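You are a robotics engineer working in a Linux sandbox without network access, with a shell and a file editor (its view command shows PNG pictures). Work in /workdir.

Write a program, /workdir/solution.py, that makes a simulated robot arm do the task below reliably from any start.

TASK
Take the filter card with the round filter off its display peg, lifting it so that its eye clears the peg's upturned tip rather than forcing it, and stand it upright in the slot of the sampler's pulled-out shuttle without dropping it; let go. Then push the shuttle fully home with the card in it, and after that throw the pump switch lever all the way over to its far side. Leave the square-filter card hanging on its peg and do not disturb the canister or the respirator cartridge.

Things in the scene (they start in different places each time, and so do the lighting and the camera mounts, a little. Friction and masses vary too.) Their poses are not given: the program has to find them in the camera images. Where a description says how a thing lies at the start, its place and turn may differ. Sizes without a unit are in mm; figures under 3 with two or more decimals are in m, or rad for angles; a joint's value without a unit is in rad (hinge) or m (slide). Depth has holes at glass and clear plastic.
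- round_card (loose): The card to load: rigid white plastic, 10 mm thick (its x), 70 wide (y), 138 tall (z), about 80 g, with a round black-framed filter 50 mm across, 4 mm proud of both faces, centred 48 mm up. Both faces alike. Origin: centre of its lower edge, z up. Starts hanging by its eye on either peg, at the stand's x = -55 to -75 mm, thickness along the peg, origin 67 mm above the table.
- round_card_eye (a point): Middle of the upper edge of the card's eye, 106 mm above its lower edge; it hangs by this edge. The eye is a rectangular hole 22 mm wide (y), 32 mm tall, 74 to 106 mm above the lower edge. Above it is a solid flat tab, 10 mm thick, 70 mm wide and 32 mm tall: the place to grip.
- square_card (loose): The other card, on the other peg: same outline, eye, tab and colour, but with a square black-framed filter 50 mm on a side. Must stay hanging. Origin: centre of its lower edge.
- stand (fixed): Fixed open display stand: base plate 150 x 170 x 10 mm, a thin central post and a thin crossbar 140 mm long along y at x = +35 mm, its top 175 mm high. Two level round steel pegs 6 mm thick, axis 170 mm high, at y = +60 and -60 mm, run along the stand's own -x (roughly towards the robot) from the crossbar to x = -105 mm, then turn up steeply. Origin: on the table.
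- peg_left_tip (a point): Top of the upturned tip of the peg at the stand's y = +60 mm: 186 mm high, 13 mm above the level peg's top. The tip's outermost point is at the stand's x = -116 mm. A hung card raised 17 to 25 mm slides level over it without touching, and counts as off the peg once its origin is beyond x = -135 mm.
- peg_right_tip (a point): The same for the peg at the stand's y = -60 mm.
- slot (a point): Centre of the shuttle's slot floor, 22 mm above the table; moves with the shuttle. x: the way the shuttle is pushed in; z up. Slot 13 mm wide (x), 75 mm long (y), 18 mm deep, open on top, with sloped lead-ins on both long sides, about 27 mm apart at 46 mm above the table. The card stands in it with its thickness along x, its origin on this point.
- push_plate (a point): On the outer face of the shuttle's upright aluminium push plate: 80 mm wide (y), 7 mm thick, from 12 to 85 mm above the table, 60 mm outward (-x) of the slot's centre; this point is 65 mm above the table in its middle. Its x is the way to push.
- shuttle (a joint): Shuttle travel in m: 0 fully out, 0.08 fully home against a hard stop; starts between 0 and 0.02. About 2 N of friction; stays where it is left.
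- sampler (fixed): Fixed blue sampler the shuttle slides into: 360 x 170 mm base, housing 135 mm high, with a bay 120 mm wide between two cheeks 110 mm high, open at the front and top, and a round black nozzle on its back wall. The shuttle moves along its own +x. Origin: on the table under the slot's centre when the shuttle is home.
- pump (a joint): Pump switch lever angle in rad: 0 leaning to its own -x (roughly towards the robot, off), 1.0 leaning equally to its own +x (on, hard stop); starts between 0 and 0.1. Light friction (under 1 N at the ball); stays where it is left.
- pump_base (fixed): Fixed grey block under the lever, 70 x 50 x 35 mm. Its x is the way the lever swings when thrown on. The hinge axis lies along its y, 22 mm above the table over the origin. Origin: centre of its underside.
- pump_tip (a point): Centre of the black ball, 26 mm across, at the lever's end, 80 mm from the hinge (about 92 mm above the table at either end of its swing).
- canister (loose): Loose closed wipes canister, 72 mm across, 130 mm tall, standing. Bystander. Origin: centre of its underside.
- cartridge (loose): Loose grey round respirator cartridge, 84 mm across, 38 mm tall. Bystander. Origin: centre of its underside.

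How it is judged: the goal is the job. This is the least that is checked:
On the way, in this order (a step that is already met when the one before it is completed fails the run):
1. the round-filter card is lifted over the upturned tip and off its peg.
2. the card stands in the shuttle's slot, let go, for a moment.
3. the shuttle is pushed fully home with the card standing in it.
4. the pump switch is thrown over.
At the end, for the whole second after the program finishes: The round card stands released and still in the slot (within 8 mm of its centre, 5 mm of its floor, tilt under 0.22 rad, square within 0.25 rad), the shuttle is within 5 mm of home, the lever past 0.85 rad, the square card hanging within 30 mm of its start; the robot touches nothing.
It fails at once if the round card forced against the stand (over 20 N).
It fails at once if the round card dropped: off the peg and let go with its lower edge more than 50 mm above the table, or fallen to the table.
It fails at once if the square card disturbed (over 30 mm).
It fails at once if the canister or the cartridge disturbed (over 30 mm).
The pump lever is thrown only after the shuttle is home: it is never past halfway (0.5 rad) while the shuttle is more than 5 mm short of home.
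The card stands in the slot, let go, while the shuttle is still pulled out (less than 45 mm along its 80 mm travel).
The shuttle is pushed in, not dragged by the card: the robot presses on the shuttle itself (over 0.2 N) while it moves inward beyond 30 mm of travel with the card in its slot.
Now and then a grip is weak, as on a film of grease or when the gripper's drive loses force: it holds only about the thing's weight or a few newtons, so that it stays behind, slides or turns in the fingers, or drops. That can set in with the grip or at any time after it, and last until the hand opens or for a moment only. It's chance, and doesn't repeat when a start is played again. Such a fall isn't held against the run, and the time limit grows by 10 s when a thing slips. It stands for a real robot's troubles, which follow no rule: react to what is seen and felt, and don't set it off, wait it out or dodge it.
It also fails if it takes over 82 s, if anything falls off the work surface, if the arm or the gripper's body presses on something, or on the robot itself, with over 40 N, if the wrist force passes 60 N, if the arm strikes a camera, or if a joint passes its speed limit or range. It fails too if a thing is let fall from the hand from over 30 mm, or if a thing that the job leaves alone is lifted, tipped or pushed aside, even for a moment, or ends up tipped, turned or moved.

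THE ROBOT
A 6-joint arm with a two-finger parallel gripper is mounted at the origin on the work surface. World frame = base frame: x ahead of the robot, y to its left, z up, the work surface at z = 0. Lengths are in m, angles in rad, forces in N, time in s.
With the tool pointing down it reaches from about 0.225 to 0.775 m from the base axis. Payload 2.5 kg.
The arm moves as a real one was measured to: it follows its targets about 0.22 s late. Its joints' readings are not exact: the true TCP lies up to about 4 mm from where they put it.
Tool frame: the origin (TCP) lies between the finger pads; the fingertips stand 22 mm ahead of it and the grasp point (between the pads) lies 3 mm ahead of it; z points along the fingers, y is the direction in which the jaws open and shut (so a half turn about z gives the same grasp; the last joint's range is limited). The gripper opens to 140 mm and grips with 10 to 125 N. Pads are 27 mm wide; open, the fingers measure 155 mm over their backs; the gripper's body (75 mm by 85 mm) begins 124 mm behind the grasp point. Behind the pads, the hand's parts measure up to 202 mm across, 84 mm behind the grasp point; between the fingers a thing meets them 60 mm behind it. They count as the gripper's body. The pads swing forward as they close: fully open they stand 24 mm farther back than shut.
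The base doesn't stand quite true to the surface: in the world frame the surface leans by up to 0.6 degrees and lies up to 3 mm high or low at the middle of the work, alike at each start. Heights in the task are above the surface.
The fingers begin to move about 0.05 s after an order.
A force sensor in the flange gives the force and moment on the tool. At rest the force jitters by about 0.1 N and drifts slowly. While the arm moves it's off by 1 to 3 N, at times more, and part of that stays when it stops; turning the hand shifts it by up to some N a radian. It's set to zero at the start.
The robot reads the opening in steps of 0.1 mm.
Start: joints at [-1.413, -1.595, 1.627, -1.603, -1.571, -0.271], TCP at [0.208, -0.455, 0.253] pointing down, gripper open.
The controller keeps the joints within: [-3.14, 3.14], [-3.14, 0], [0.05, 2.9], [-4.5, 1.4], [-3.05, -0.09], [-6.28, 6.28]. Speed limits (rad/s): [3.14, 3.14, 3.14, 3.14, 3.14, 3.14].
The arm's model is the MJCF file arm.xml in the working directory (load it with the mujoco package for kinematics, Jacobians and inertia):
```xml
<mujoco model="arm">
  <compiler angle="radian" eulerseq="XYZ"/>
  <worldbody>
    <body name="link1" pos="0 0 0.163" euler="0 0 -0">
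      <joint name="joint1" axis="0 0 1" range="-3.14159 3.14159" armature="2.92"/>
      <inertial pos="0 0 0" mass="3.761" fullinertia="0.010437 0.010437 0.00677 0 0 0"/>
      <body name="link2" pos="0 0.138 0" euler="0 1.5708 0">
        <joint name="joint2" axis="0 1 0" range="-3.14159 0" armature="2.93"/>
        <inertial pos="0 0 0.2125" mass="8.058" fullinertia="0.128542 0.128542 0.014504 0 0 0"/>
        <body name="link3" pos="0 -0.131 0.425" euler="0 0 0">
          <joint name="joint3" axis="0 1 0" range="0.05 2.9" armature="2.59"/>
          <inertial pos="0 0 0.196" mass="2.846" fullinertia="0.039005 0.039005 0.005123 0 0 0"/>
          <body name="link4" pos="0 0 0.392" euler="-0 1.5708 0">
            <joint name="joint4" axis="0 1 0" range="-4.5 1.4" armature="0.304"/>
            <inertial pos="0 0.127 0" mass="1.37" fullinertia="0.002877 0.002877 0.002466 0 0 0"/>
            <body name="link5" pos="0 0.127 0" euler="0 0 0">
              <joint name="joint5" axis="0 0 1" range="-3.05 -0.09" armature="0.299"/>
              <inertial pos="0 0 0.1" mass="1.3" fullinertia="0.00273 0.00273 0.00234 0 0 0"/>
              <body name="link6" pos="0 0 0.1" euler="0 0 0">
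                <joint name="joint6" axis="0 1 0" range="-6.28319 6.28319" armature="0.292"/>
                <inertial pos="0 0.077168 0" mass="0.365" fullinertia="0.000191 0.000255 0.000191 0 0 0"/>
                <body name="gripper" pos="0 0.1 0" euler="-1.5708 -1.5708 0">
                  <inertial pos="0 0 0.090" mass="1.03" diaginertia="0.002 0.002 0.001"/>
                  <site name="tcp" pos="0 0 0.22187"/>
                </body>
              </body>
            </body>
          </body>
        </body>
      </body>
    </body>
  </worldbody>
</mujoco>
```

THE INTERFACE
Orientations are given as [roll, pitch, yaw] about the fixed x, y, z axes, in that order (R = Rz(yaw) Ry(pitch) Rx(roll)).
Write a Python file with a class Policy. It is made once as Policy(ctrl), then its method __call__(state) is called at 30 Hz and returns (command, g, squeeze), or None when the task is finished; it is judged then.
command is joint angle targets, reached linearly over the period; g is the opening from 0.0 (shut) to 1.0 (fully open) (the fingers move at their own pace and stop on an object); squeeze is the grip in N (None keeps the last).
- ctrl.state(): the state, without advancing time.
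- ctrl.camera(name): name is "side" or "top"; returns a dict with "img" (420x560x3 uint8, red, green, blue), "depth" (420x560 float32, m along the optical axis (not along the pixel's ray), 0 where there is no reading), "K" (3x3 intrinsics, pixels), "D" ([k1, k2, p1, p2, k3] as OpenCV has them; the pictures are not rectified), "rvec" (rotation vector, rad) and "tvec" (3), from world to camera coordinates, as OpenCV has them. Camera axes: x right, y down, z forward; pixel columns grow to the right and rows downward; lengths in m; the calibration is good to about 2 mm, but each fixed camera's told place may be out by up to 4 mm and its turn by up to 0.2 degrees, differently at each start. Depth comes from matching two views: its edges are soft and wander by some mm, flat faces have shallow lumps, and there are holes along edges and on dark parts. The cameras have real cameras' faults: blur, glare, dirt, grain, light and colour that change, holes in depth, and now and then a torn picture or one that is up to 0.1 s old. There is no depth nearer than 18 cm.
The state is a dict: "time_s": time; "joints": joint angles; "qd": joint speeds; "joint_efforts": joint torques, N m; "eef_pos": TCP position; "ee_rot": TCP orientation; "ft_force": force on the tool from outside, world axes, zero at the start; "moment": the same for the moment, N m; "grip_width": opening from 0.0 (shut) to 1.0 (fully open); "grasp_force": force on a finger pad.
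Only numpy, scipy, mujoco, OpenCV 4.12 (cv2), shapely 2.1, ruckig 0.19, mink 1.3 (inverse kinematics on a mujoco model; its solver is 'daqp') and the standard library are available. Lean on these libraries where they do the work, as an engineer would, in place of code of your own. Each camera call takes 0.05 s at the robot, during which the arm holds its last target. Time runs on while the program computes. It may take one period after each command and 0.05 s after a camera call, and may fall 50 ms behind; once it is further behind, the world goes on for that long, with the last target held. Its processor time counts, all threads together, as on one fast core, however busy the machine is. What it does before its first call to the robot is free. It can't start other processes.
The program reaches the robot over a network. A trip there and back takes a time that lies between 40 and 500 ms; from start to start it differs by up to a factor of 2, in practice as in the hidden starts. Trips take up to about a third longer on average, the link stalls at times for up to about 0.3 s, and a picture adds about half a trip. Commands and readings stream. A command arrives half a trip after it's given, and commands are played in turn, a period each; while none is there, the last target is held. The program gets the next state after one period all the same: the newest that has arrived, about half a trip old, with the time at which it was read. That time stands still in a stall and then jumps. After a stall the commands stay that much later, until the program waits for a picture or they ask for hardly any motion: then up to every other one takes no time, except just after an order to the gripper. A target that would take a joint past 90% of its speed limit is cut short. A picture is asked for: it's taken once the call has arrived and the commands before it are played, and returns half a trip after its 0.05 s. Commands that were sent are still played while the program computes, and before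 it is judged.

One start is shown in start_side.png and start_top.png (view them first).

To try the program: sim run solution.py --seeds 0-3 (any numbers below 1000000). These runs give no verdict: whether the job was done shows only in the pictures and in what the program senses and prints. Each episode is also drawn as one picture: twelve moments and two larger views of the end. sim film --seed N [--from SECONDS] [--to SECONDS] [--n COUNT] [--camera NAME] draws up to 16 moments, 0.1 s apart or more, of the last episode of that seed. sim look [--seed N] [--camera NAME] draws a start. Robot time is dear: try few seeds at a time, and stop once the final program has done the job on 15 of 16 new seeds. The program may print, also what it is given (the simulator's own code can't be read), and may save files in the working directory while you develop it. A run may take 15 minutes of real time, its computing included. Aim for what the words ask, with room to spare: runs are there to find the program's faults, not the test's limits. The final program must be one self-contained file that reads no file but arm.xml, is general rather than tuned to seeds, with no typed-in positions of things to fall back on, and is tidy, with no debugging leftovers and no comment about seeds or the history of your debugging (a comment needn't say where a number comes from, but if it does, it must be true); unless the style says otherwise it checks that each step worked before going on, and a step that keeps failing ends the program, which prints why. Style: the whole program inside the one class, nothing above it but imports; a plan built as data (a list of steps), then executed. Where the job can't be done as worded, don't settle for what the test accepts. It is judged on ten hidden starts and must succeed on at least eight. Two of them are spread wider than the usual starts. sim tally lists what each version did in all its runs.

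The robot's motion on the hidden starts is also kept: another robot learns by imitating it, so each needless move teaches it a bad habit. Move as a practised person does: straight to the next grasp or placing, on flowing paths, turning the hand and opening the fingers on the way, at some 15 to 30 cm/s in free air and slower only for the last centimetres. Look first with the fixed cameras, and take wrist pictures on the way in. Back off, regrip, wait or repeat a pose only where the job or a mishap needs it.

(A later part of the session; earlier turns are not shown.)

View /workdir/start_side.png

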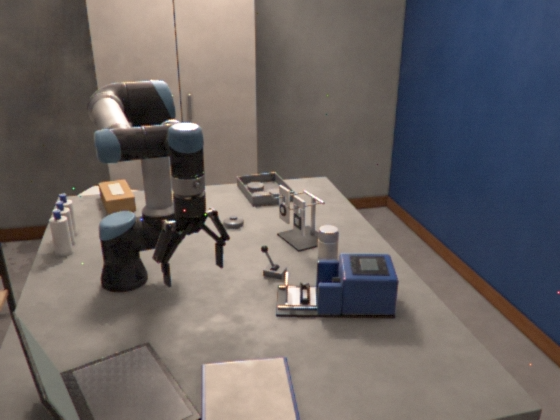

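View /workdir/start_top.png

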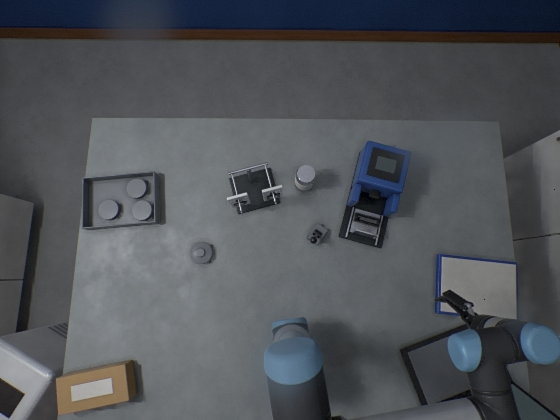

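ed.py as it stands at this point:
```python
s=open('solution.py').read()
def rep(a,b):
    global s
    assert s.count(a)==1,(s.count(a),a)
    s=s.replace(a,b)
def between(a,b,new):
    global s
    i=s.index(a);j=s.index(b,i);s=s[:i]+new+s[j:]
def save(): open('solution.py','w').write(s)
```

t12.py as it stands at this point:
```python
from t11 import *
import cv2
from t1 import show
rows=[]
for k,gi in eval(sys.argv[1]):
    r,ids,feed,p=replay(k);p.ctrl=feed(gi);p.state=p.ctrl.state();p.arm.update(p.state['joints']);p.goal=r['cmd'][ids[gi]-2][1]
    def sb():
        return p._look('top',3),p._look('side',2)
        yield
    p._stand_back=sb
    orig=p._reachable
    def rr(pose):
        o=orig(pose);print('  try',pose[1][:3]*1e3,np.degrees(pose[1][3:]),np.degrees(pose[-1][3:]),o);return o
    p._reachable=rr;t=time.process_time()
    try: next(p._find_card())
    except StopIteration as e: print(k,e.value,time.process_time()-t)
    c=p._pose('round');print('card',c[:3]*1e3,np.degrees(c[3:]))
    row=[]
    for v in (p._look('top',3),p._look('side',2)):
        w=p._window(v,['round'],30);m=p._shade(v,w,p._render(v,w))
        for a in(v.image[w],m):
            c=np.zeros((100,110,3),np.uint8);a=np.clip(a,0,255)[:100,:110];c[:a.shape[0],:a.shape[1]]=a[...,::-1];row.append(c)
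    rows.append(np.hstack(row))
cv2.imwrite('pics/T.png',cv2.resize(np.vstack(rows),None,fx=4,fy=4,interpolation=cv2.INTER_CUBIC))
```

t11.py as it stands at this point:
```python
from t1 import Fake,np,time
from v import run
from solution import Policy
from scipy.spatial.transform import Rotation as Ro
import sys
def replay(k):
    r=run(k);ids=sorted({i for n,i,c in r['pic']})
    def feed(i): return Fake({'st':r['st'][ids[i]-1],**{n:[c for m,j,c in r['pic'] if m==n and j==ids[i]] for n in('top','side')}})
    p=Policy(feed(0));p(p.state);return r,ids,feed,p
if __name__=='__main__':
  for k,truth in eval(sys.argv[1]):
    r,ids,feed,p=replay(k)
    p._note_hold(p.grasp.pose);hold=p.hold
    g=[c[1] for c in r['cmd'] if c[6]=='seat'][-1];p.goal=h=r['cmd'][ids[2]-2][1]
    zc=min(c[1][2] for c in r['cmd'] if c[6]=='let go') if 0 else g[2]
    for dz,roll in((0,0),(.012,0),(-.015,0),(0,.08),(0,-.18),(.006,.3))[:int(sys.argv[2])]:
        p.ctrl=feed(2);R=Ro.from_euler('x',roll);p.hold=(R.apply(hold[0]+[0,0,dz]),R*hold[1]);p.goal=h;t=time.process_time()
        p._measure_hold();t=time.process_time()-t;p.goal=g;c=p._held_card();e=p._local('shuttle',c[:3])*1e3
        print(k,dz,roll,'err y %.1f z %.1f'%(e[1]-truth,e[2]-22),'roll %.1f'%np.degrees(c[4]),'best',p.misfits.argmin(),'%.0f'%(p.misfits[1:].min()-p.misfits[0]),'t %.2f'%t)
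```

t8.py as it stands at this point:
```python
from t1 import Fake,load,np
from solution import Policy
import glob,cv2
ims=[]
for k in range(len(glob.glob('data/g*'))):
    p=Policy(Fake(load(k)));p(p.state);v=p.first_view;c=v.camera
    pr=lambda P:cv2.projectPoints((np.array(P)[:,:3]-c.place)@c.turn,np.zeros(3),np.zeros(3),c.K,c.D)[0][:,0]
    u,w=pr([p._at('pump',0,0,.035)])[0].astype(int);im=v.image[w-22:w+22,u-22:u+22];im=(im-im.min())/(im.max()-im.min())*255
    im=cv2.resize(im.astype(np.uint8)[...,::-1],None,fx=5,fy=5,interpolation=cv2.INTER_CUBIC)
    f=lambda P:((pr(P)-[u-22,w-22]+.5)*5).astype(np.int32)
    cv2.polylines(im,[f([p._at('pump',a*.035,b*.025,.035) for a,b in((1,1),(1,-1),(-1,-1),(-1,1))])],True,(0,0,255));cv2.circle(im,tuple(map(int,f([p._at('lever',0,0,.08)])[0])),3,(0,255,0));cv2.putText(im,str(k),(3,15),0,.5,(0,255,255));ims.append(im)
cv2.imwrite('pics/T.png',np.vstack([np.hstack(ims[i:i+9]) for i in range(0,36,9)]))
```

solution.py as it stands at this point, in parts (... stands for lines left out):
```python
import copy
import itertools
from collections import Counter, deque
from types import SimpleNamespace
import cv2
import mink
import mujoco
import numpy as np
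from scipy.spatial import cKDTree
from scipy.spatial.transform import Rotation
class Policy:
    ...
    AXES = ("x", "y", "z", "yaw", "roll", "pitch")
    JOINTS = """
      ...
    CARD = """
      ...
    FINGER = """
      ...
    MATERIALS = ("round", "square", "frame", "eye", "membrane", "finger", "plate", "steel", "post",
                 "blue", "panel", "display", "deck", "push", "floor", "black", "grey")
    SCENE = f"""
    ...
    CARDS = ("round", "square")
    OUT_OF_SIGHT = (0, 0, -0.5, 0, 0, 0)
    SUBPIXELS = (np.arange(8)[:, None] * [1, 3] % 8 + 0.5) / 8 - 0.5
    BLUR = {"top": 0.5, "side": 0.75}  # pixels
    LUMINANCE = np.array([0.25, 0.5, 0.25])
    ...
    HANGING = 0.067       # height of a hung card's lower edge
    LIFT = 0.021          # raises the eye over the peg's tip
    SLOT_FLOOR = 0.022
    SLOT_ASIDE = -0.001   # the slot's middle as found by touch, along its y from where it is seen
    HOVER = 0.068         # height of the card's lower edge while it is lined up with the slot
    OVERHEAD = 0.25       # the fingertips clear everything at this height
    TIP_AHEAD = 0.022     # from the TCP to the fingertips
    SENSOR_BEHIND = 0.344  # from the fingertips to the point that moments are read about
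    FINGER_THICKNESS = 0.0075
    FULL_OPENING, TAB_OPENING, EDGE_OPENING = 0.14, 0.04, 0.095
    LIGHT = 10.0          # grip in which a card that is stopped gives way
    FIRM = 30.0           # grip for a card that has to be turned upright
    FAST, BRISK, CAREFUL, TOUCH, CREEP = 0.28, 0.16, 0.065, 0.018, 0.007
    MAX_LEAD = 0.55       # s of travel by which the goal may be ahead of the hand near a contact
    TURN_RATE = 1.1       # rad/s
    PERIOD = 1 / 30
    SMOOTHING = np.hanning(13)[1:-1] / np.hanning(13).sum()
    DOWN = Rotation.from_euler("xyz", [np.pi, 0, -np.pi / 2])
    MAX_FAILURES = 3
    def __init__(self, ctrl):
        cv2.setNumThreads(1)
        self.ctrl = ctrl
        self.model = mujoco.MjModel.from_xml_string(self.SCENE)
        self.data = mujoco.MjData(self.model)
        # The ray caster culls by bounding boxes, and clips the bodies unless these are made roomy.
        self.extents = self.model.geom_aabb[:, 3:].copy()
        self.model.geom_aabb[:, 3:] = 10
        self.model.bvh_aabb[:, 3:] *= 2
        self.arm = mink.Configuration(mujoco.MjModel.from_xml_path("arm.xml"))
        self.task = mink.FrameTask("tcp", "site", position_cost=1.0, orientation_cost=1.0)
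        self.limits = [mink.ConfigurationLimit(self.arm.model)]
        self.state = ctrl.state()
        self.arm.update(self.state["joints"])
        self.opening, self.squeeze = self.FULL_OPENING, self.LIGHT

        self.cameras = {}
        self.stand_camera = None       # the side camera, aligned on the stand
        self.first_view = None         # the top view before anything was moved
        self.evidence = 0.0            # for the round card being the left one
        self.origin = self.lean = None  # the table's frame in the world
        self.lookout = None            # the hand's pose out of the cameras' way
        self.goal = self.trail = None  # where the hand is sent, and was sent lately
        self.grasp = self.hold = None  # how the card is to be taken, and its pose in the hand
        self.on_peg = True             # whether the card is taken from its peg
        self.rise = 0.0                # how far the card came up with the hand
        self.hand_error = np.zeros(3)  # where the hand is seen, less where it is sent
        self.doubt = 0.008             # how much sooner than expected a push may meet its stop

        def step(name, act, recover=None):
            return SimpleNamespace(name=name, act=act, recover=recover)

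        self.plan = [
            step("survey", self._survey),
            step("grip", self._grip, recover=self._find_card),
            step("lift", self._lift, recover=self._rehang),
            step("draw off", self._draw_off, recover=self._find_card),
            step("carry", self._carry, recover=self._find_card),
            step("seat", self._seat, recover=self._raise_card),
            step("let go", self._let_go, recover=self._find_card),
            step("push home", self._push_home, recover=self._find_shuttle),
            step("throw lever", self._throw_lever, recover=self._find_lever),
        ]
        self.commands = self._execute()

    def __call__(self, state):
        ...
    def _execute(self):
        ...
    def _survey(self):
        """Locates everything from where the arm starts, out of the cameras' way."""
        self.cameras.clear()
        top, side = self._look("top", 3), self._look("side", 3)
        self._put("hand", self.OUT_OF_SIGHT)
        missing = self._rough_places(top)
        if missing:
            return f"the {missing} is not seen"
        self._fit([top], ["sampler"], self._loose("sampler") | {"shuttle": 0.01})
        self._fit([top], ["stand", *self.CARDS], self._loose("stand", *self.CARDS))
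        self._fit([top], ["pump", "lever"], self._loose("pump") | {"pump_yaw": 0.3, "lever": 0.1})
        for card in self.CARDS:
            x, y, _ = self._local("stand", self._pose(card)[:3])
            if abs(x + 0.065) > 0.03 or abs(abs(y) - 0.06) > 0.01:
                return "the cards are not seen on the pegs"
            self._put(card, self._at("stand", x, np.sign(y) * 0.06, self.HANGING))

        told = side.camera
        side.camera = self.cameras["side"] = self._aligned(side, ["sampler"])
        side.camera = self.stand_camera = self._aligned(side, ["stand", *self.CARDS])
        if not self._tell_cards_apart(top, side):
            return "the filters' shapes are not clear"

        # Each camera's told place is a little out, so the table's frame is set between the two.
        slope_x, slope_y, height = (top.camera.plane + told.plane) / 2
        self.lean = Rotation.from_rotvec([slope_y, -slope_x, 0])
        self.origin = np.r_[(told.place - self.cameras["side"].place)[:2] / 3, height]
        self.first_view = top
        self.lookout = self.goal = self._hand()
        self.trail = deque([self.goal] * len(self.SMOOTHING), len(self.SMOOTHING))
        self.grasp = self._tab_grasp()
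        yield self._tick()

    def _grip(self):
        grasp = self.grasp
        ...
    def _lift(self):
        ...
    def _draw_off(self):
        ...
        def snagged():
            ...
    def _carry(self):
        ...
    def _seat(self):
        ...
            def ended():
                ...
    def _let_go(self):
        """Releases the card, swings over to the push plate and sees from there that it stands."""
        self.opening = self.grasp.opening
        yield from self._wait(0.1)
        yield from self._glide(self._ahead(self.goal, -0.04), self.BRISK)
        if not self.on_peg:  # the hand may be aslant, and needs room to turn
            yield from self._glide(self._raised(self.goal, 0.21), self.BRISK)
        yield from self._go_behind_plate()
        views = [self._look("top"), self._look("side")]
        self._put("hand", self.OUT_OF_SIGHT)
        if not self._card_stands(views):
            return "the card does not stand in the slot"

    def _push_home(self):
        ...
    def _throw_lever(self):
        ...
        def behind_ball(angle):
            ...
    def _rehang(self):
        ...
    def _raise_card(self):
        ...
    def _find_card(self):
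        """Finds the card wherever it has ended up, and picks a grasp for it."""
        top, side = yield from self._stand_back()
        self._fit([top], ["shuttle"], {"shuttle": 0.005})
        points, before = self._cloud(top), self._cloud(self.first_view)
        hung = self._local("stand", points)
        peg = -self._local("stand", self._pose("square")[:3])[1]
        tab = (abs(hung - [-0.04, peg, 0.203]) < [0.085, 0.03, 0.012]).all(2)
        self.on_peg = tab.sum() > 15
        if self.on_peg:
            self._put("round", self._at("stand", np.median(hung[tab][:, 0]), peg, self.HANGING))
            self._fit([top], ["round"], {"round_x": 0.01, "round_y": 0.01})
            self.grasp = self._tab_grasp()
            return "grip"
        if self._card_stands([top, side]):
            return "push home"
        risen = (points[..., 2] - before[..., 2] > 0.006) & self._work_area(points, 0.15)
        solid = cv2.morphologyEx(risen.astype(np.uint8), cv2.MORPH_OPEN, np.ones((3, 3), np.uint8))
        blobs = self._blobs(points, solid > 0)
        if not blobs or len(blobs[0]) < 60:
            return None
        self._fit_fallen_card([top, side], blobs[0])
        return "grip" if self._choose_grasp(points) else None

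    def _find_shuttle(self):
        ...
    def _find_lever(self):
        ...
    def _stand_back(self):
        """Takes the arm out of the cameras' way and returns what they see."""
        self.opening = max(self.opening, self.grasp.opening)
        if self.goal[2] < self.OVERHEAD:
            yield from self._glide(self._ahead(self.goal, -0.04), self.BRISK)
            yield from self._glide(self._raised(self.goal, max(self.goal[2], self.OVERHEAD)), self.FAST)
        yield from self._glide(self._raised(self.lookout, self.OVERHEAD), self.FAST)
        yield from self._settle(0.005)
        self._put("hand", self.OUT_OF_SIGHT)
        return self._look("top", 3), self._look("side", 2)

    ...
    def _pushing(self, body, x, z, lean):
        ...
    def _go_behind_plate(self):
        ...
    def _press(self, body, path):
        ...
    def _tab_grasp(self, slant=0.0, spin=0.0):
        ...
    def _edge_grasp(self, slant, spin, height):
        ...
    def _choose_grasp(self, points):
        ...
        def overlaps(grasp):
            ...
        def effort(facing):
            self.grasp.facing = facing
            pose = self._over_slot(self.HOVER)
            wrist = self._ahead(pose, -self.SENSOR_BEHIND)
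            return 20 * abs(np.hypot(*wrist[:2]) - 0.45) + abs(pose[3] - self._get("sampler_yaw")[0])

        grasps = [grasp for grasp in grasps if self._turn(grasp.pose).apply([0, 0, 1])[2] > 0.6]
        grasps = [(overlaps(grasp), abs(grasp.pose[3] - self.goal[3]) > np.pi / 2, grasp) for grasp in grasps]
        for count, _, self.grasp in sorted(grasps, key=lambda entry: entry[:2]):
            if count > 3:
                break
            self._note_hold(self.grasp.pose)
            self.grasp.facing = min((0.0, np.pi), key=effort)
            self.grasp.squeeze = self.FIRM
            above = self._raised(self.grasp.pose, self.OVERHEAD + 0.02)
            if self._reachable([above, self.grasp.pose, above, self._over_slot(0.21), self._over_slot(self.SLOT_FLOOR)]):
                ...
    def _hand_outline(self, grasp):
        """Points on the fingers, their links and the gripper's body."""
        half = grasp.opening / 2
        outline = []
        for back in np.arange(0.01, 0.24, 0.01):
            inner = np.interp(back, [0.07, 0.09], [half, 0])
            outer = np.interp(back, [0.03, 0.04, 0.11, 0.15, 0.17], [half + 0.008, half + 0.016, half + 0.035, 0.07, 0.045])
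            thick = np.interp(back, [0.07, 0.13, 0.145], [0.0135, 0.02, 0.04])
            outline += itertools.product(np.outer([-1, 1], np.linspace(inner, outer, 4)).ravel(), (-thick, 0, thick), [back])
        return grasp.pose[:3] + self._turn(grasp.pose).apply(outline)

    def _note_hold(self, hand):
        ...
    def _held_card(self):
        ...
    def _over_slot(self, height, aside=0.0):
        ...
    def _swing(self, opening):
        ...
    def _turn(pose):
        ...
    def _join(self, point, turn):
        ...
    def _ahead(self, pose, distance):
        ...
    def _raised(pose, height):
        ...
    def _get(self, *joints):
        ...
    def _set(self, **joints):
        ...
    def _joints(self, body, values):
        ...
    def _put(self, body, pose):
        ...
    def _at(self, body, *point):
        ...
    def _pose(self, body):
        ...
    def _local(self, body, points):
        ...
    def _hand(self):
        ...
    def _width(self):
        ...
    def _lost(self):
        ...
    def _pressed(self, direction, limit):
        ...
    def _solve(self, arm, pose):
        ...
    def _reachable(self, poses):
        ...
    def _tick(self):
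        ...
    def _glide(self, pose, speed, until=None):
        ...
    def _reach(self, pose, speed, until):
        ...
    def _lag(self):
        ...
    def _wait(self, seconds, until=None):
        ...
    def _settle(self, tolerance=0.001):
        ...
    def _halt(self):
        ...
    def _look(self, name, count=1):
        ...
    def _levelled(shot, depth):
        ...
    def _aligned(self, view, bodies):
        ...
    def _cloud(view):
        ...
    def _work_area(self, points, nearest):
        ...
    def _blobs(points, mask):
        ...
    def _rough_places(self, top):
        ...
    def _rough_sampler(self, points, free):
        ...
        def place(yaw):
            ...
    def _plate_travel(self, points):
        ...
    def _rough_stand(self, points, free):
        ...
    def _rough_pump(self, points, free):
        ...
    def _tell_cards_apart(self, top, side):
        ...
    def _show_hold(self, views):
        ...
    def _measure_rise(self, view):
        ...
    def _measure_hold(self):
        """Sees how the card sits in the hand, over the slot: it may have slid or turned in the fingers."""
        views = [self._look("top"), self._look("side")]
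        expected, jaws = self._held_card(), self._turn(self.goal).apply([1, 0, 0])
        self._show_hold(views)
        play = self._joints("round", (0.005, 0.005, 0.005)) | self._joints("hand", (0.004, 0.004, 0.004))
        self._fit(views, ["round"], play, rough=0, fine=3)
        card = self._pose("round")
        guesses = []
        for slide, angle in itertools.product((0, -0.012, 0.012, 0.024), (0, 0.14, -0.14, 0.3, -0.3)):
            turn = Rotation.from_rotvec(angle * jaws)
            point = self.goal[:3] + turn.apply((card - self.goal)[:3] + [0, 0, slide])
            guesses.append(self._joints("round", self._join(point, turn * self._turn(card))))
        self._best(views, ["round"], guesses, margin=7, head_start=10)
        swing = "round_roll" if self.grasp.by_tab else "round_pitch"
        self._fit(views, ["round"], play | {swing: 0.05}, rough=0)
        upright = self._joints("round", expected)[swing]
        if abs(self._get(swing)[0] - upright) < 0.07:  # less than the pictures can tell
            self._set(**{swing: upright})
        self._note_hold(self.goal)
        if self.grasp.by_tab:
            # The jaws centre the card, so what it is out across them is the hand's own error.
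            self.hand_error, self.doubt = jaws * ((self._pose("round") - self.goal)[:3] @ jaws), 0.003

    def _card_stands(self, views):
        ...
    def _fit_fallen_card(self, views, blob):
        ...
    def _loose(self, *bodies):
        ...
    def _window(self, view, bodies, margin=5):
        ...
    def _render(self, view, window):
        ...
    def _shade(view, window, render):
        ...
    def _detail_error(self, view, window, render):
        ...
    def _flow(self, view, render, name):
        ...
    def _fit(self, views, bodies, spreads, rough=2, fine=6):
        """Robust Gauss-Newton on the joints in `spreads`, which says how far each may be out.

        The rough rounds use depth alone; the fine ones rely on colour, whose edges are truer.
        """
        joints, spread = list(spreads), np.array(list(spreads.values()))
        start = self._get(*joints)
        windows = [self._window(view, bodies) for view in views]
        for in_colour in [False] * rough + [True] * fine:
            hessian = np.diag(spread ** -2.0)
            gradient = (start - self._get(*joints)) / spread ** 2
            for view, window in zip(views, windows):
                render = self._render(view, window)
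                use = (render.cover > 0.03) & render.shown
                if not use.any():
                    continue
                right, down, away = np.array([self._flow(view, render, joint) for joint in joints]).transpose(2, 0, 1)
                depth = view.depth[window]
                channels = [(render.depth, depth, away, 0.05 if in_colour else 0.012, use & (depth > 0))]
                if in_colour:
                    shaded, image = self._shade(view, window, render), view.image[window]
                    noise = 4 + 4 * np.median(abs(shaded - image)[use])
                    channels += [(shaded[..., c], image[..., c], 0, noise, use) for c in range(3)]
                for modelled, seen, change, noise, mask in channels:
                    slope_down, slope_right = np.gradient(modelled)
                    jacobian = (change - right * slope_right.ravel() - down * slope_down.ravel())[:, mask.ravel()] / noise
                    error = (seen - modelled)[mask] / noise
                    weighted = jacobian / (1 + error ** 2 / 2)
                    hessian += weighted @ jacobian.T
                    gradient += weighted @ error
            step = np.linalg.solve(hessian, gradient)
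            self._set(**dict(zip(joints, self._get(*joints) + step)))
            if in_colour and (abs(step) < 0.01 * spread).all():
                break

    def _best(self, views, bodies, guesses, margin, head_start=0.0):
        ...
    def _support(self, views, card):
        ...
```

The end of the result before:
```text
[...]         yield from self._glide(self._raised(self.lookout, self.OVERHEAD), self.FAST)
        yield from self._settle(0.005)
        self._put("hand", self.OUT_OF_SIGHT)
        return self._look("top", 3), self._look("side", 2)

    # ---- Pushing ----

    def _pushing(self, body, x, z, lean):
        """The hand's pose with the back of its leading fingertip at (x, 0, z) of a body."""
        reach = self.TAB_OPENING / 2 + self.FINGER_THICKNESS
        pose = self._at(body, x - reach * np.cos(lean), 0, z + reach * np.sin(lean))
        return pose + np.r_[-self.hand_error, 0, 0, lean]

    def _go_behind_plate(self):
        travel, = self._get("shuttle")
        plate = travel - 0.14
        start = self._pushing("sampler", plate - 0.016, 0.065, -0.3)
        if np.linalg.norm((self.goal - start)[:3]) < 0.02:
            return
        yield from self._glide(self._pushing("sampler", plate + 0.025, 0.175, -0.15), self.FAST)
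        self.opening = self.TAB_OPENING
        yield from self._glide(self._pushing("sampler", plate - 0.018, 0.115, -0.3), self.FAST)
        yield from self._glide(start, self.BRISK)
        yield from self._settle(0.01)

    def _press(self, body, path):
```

```bash
cd /workdir; python - <<'E'
from ed import *
rep('''            self.grasp = self._tab_grasp()
            return "grip"
''','''            self.grasp = self._tab_grasp()
            if self._local("stand", self.grasp.pose[:3])[0] < -0.08:  # keep the fingers above the peg's tip
                self.grasp.pose[2] += 0.009
            return "grip"
''')
rep('''        yield from self._glide(self._ahead(self.goal, -0.04), self.BRISK)
        if not self.on_peg:  # the hand may be aslant, and needs room to turn
            yield from self._glide(self._raised(self.goal, 0.21), self.BRISK)
''','''        if self.on_peg:
            yield from self._glide(self._raised(self.goal, 0.177), self.BRISK)
        else:  # the hand may be aslant, and needs room to turn
            yield from self._glide(self._ahead(self.goal, -0.04), self.BRISK)
            yield from self._glide(self._raised(self.goal, 0.21), self.BRISK)
''')
rep('''            if self._reachable([above, self.grasp.pose, above, self._over_slot(0.21), self._over_slot(self.SLOT_FLOOR)]):''','''            if self._reachable([above, self.grasp.pose, above, *map(self._over_slot, (0.21, self.SLOT_FLOOR))]):''')
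between("            outer = np.interp","        return grasp.pose[:3] +",'''            outer = np.interp(back, [0.03, 0.04, 0.11, 0.15, 0.17], [*(half + np.r_[0.008, 0.016, 0.035]), 0.07, 0.045])
            thick = np.interp(back, [0.07, 0.13, 0.145], [0.0135, 0.02, 0.04])
            across = np.linspace(inner, outer, 4)
            outline += itertools.product([*across, *-across], (-thick, 0, thick), [back])
''')
rep('''                    jacobian = (change - right * slope_right.ravel() - down * slope_down.ravel())[:, mask.ravel()] / noise
''','''                    jacobian = change - right * slope_right.ravel() - down * slope_down.ravel()
                    jacobian = jacobian[:, mask.ravel()] / noise
''')
between("        self.stand_camera = None","        def step(",'''        self.stand_camera = None        # the side camera, aligned on the stand
        self.first_view = None          # the top view before anything was moved
        self.evidence = 0.0             # for the round card being the left one
        self.origin = self.lean = None  # the table's frame in the world
        self.lookout = None             # the hand's pose out of the cameras' way
        self.goal = self.trail = None   # where the hand is sent, and was sent lately
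        self.grasp = self.hold = None   # how the card is to be taken, and its pose in the hand
        self.on_peg = True              # whether the card is taken from its peg
        self.rise = 0.0                 # how far the card came up with the hand
        self.hand_error = np.zeros(3)   # where the hand is seen, less where it is sent
        self.doubt = 0.008              # how much sooner than expected a push may meet its stop

''')
save()
E
awk 'length>120{print FNR": "length}' solution.py; OPENBLAS_NUM_THREADS=1 python t12.py "[(15,2),(19,2)]"; sim run solution.py --seeds 100-107 | grep -v printed
```

```text
  try [478.64 110.7   22.24] [ -1.71 -28.52   0.06] [-11.12  63.03  -0.  ] True
15 grip 0.6448399129999998
card [475.05  -7.86  31.69] [176.24 -88.45 177.98]
  try [647.99 -36.32   3.78] [18.33 27.36 -0.4 ] [ 80.33 -63.03  -0.  ] True
19 grip 0.5464752499999999
card [612.79  70.96   8.59] [108.15  -0.35 -90.38]
seed 100: ran (27.54 s, 1.69 s of it while the program computed)
  peaks (forces smoothed over 0.04 s; joint_speed as a share of its limit): {'wrist_N': 23.06, 'joint_speed': 0.36}
    26.2 s: card loaded, shuttle home, pump on.
seed 101: ran (27.98 s, 1.68 s of it while the program computed)
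  peaks (forces smoothed over 0.04 s; joint_speed as a share of its limit): {'wrist_N': 23.65, 'joint_speed': 0.42}
    26.6 s: card loaded, shuttle home, pump on.
seed 102: ran (37.56 s, 1.67 s of it while the program computed)
  peaks (forces smoothed over 0.04 s; joint_speed as a share of its limit): {'wrist_N': 29.72, 'joint_speed': 0.41}
    20.8 s: 'push home' failed: the shuttle's stop was not felt where it should be
    36.2 s: card loaded, shuttle home, pump on.
seed 103: stopped at 23.95 s: the force at the wrist passed 60 N (23.95 s, 1.87 s of it while the program computed)
  peaks (forces smoothed over 0.04 s; joint_speed as a share of its limit): {'wrist_N': 60.56, 'joint_speed': 0.41}
seed 104: ran (29.3 s, 1.72 s of it while the program computed)
  peaks (forces smoothed over 0.04 s; joint_speed as a share of its limit): {'wrist_N': 32.91, 'joint_speed': 0.4}
    27.9 s: card loaded, shuttle home, pump on.
seed 105: ran (27.36 s, 1.8 s of it while the program computed)
  peaks (forces smoothed over 0.04 s; joint_speed as a share of its limit): {'wrist_N': 39.21, 'joint_speed': 0.37}
    26.0 s: card loaded, shuttle home, pump on.
seed 106: ran (28.86 s, 1.91 s of it while the program computed)
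  peaks (forces smoothed over 0.04 s; joint_speed as a share of its limit): {'wrist_N': 25.4, 'joint_speed': 0.38}
    27.5 s: card loaded, shuttle home, pump on.
seed 107: ran (26.88 s, 1.96 s of it while the program computed)
  peaks (forces smoothed over 0.04 s; joint_speed as a share of its limit): {'wrist_N': 25.08, 'joint_speed': 0.37}
    25.5 s: card loaded, shuttle home, pump on.
seed 100 drawn, picture: /workdir/pics/film_81_100.png
seed 101 drawn, picture: /workdir/pics/film_81_101.png
seed 102 drawn, picture: /workdir/pics/film_81_102.png
seed 103 drawn, picture: /workdir/pics/film_81_103.png
seed 104 drawn, picture: /workdir/pics/film_81_104.png
seed 105 drawn, picture: /workdir/pics/film_81_105.png
seed 106 drawn, picture: /workdir/pics/film_81_106.png
seed 107 drawn, picture: /workdir/pics/film_81_107.png
8 run
```

```bash
cd /workdir; cp pics/film_81_103.png pics/A103.png; sim film --seed 103 --from 21.5 --to 24 --n 12 --camera side; cat solution.py logger.txt > dev.py; sim run dev.py --seeds 102-103 | grep -v printed
```

View /workdir/pics/A103.png

```text
picture: /workdir/pics/part_1_103.png
seed 102: ran (39.83 s, 2.16 s of it while the program computed)
  peaks (forces smoothed over 0.04 s; joint_speed as a share of its limit): {'wrist_N': 36.89, 'joint_speed': 0.41}
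    run 25
    1.8 survey peak 0 w 140.0 ev -0.64 shuttle [2.1] origin [-1.1 -2.4 -1.5]
    6.2 grip peak 3 w 9.5 
    7.5 lift peak 3 w 9.5 rise 21
    9.6 draw off peak 3 w 9.5 
    12.5 carry peak 4 w 9.5 
      hold [ 5.  11.1 -4.6] [0. 0. 0.]
    19.8 seat peak 39 w 9.5 edge [ 0.  14.  39.1]
    19.8 s: 'seat' failed: the card does not go into the slot
      hold [-0.8 -3.7  0.9] [0. 0. 0.]
    27.1 seat peak 32 w 9.5 edge [ 0.6  4.  18.6]
      support 0.91
    29.1 let go peak 21 w 40.1 foot [ 0.5 -5.1 18.1] shuttle [0.7]
      miss 2.0 w 39.9
    32.2 push home peak 9 w 39.9 
      miss 2.4 w 39.9
    38.4 throw lever peak 24 w 39.9 
    38.4 s: card loaded, shuttle home, pump on.
seed 103: stopped at 24.14 s: the force at the wrist passed 60 N (24.14 s, 1.93 s of it while the program computed)
  peaks (forces smoothed over 0.04 s; joint_speed as a share of its limit): {'wrist_N': 63.96, 'joint_speed': 0.41}
    run 26
    2.5 survey peak 0 w 140.0 ev 2.06 shuttle [1.] origin [-2.6 -1.6  4. ]
    6.5 grip peak 3 w 9.4 
    7.7 lift peak 2 w 9.4 rise 21
    10.1 draw off peak 4 w 9.4 
    11.9 carry peak 4 w 9.4 
      hold [-5.3  4.8 -0.8] [0.  5.2 0. ]
    17.1 seat peak 27 w 9.4 edge [ 0.2  3.9 24.5]
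      support 0.92
    19.3 let go peak 13 w 40.1 foot [ 0.1  3.  21.6] shuttle [0.8]
      miss 1.0 w 39.9
    22.4 push home peak 10 w 39.9 
seed 102 drawn, picture: /workdir/pics/film_83_102.png
seed 103 drawn, picture: /workdir/pics/film_83_103.png
2 run
```

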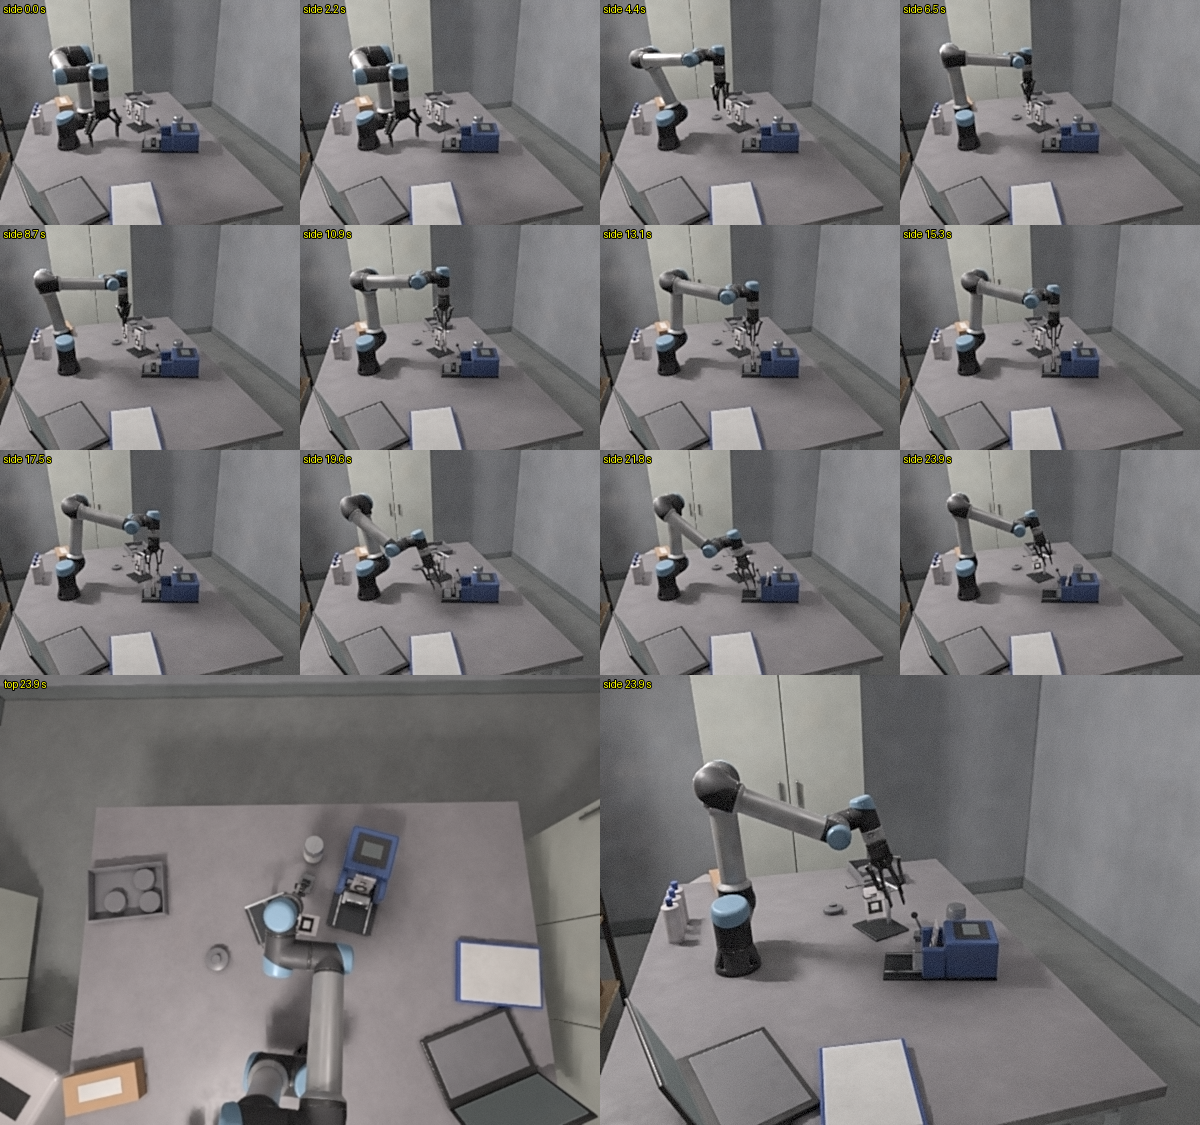

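```bash
cd /workdir; cat > t14.py <<'E'
from t11 import *
import cv2
rows=[]
for k in eval(sys.argv[1]):
    r,ids,feed,p=replay(k);p._note_hold(p.grasp.pose)
    print(k,'stand',p._pose('stand')[[0,1,3]],'pump',p._pose('pump')[[0,1,3]],'sampler',p._pose('sampler')[[0,1,3]],'pump in stand',p._local('stand',p._pose('pump')[:3])*1e3)
    p.goal=r['cmd'][ids[2]-2][1];p.ctrl=feed(2)
    of,ob=p._fit,p._best
    def st(n): print('  ',n,p._local('shuttle',p._pose('round')[:3])*1e3-[0,0,68],np.degrees(p._get('round_roll')),(p._pose('hand')-p.goal)[:3]*1e3)
    p._fit=lambda *a,**k:(of(*a,**k),st('fit'));p._best=lambda *a,**k:(ob(*a,**k),st('best'))
    p._measure_hold();row=[]
    for v in(p._look('top'),p._look('side')):
        w=p._window(v,['round'],8);R=p._render(v,w)
        for a in(v.image[w],p._shade(v,w,R)*(.5+.5*R.shown[...,None])):
            c=np.zeros((70,55,3),np.uint8);a=np.clip(a,0,255)[:70,:55];c[:a.shape[0],:a.shape[1]]=a[...,::-1];row.append(c)
    row.append(cv2.resize(p.first_view.image[120:290,200:420].astype(np.uint8)[...,::-1],(90,70),interpolation=cv2.INTER_AREA))
    rows.append(np.hstack(row))
cv2.imwrite('pics/T.png',cv2.resize(np.vstack(rows),None,fx=6.3,fy=6.3,interpolation=cv2.INTER_CUBIC))
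E
OPENBLAS_NUM_THREADS=1 python t14.py "[25,26]"
```

View /workdir/pics/T.png

```text
25 stand [0.53 0.34 0.06] pump [ 0.45 -0.1  -0.72] sampler [ 0.68 -0.17  0.02] pump in stand [-106.22 -432.34    0.  ]
   best [ 3. -1.  0.] [0.] [3.   0.05 0.04]
   fit [ 4.23  4.59 -4.22] [0.] [ 4.7   2.65 -1.93]
   best [ 4.23  4.59 -4.22] [0.] [ 4.7   2.65 -1.93]
   fit [ 4.95 10.06 -4.64] [3.19] [ 5.68  1.92 -0.98]
26 stand [0.52 0.15 0.38] pump [ 0.64  0.02 -0.38] sampler [ 0.61 -0.18 -0.29] pump in stand [  64.37 -164.39    0.  ]
   best [-6. -1.  0.] [0.] [-5.75  1.72  0.04]
   fit [-5.18 -0.87 -0.1 ] [0.] [-2.94  7.93  3.68]
   best [-5.18 -0.87 -0.1 ] [0.] [-2.94  7.93  3.68]
   fit [-5.33  3.8  -0.76] [5.17] [-1.94 12.03  4.48]
```

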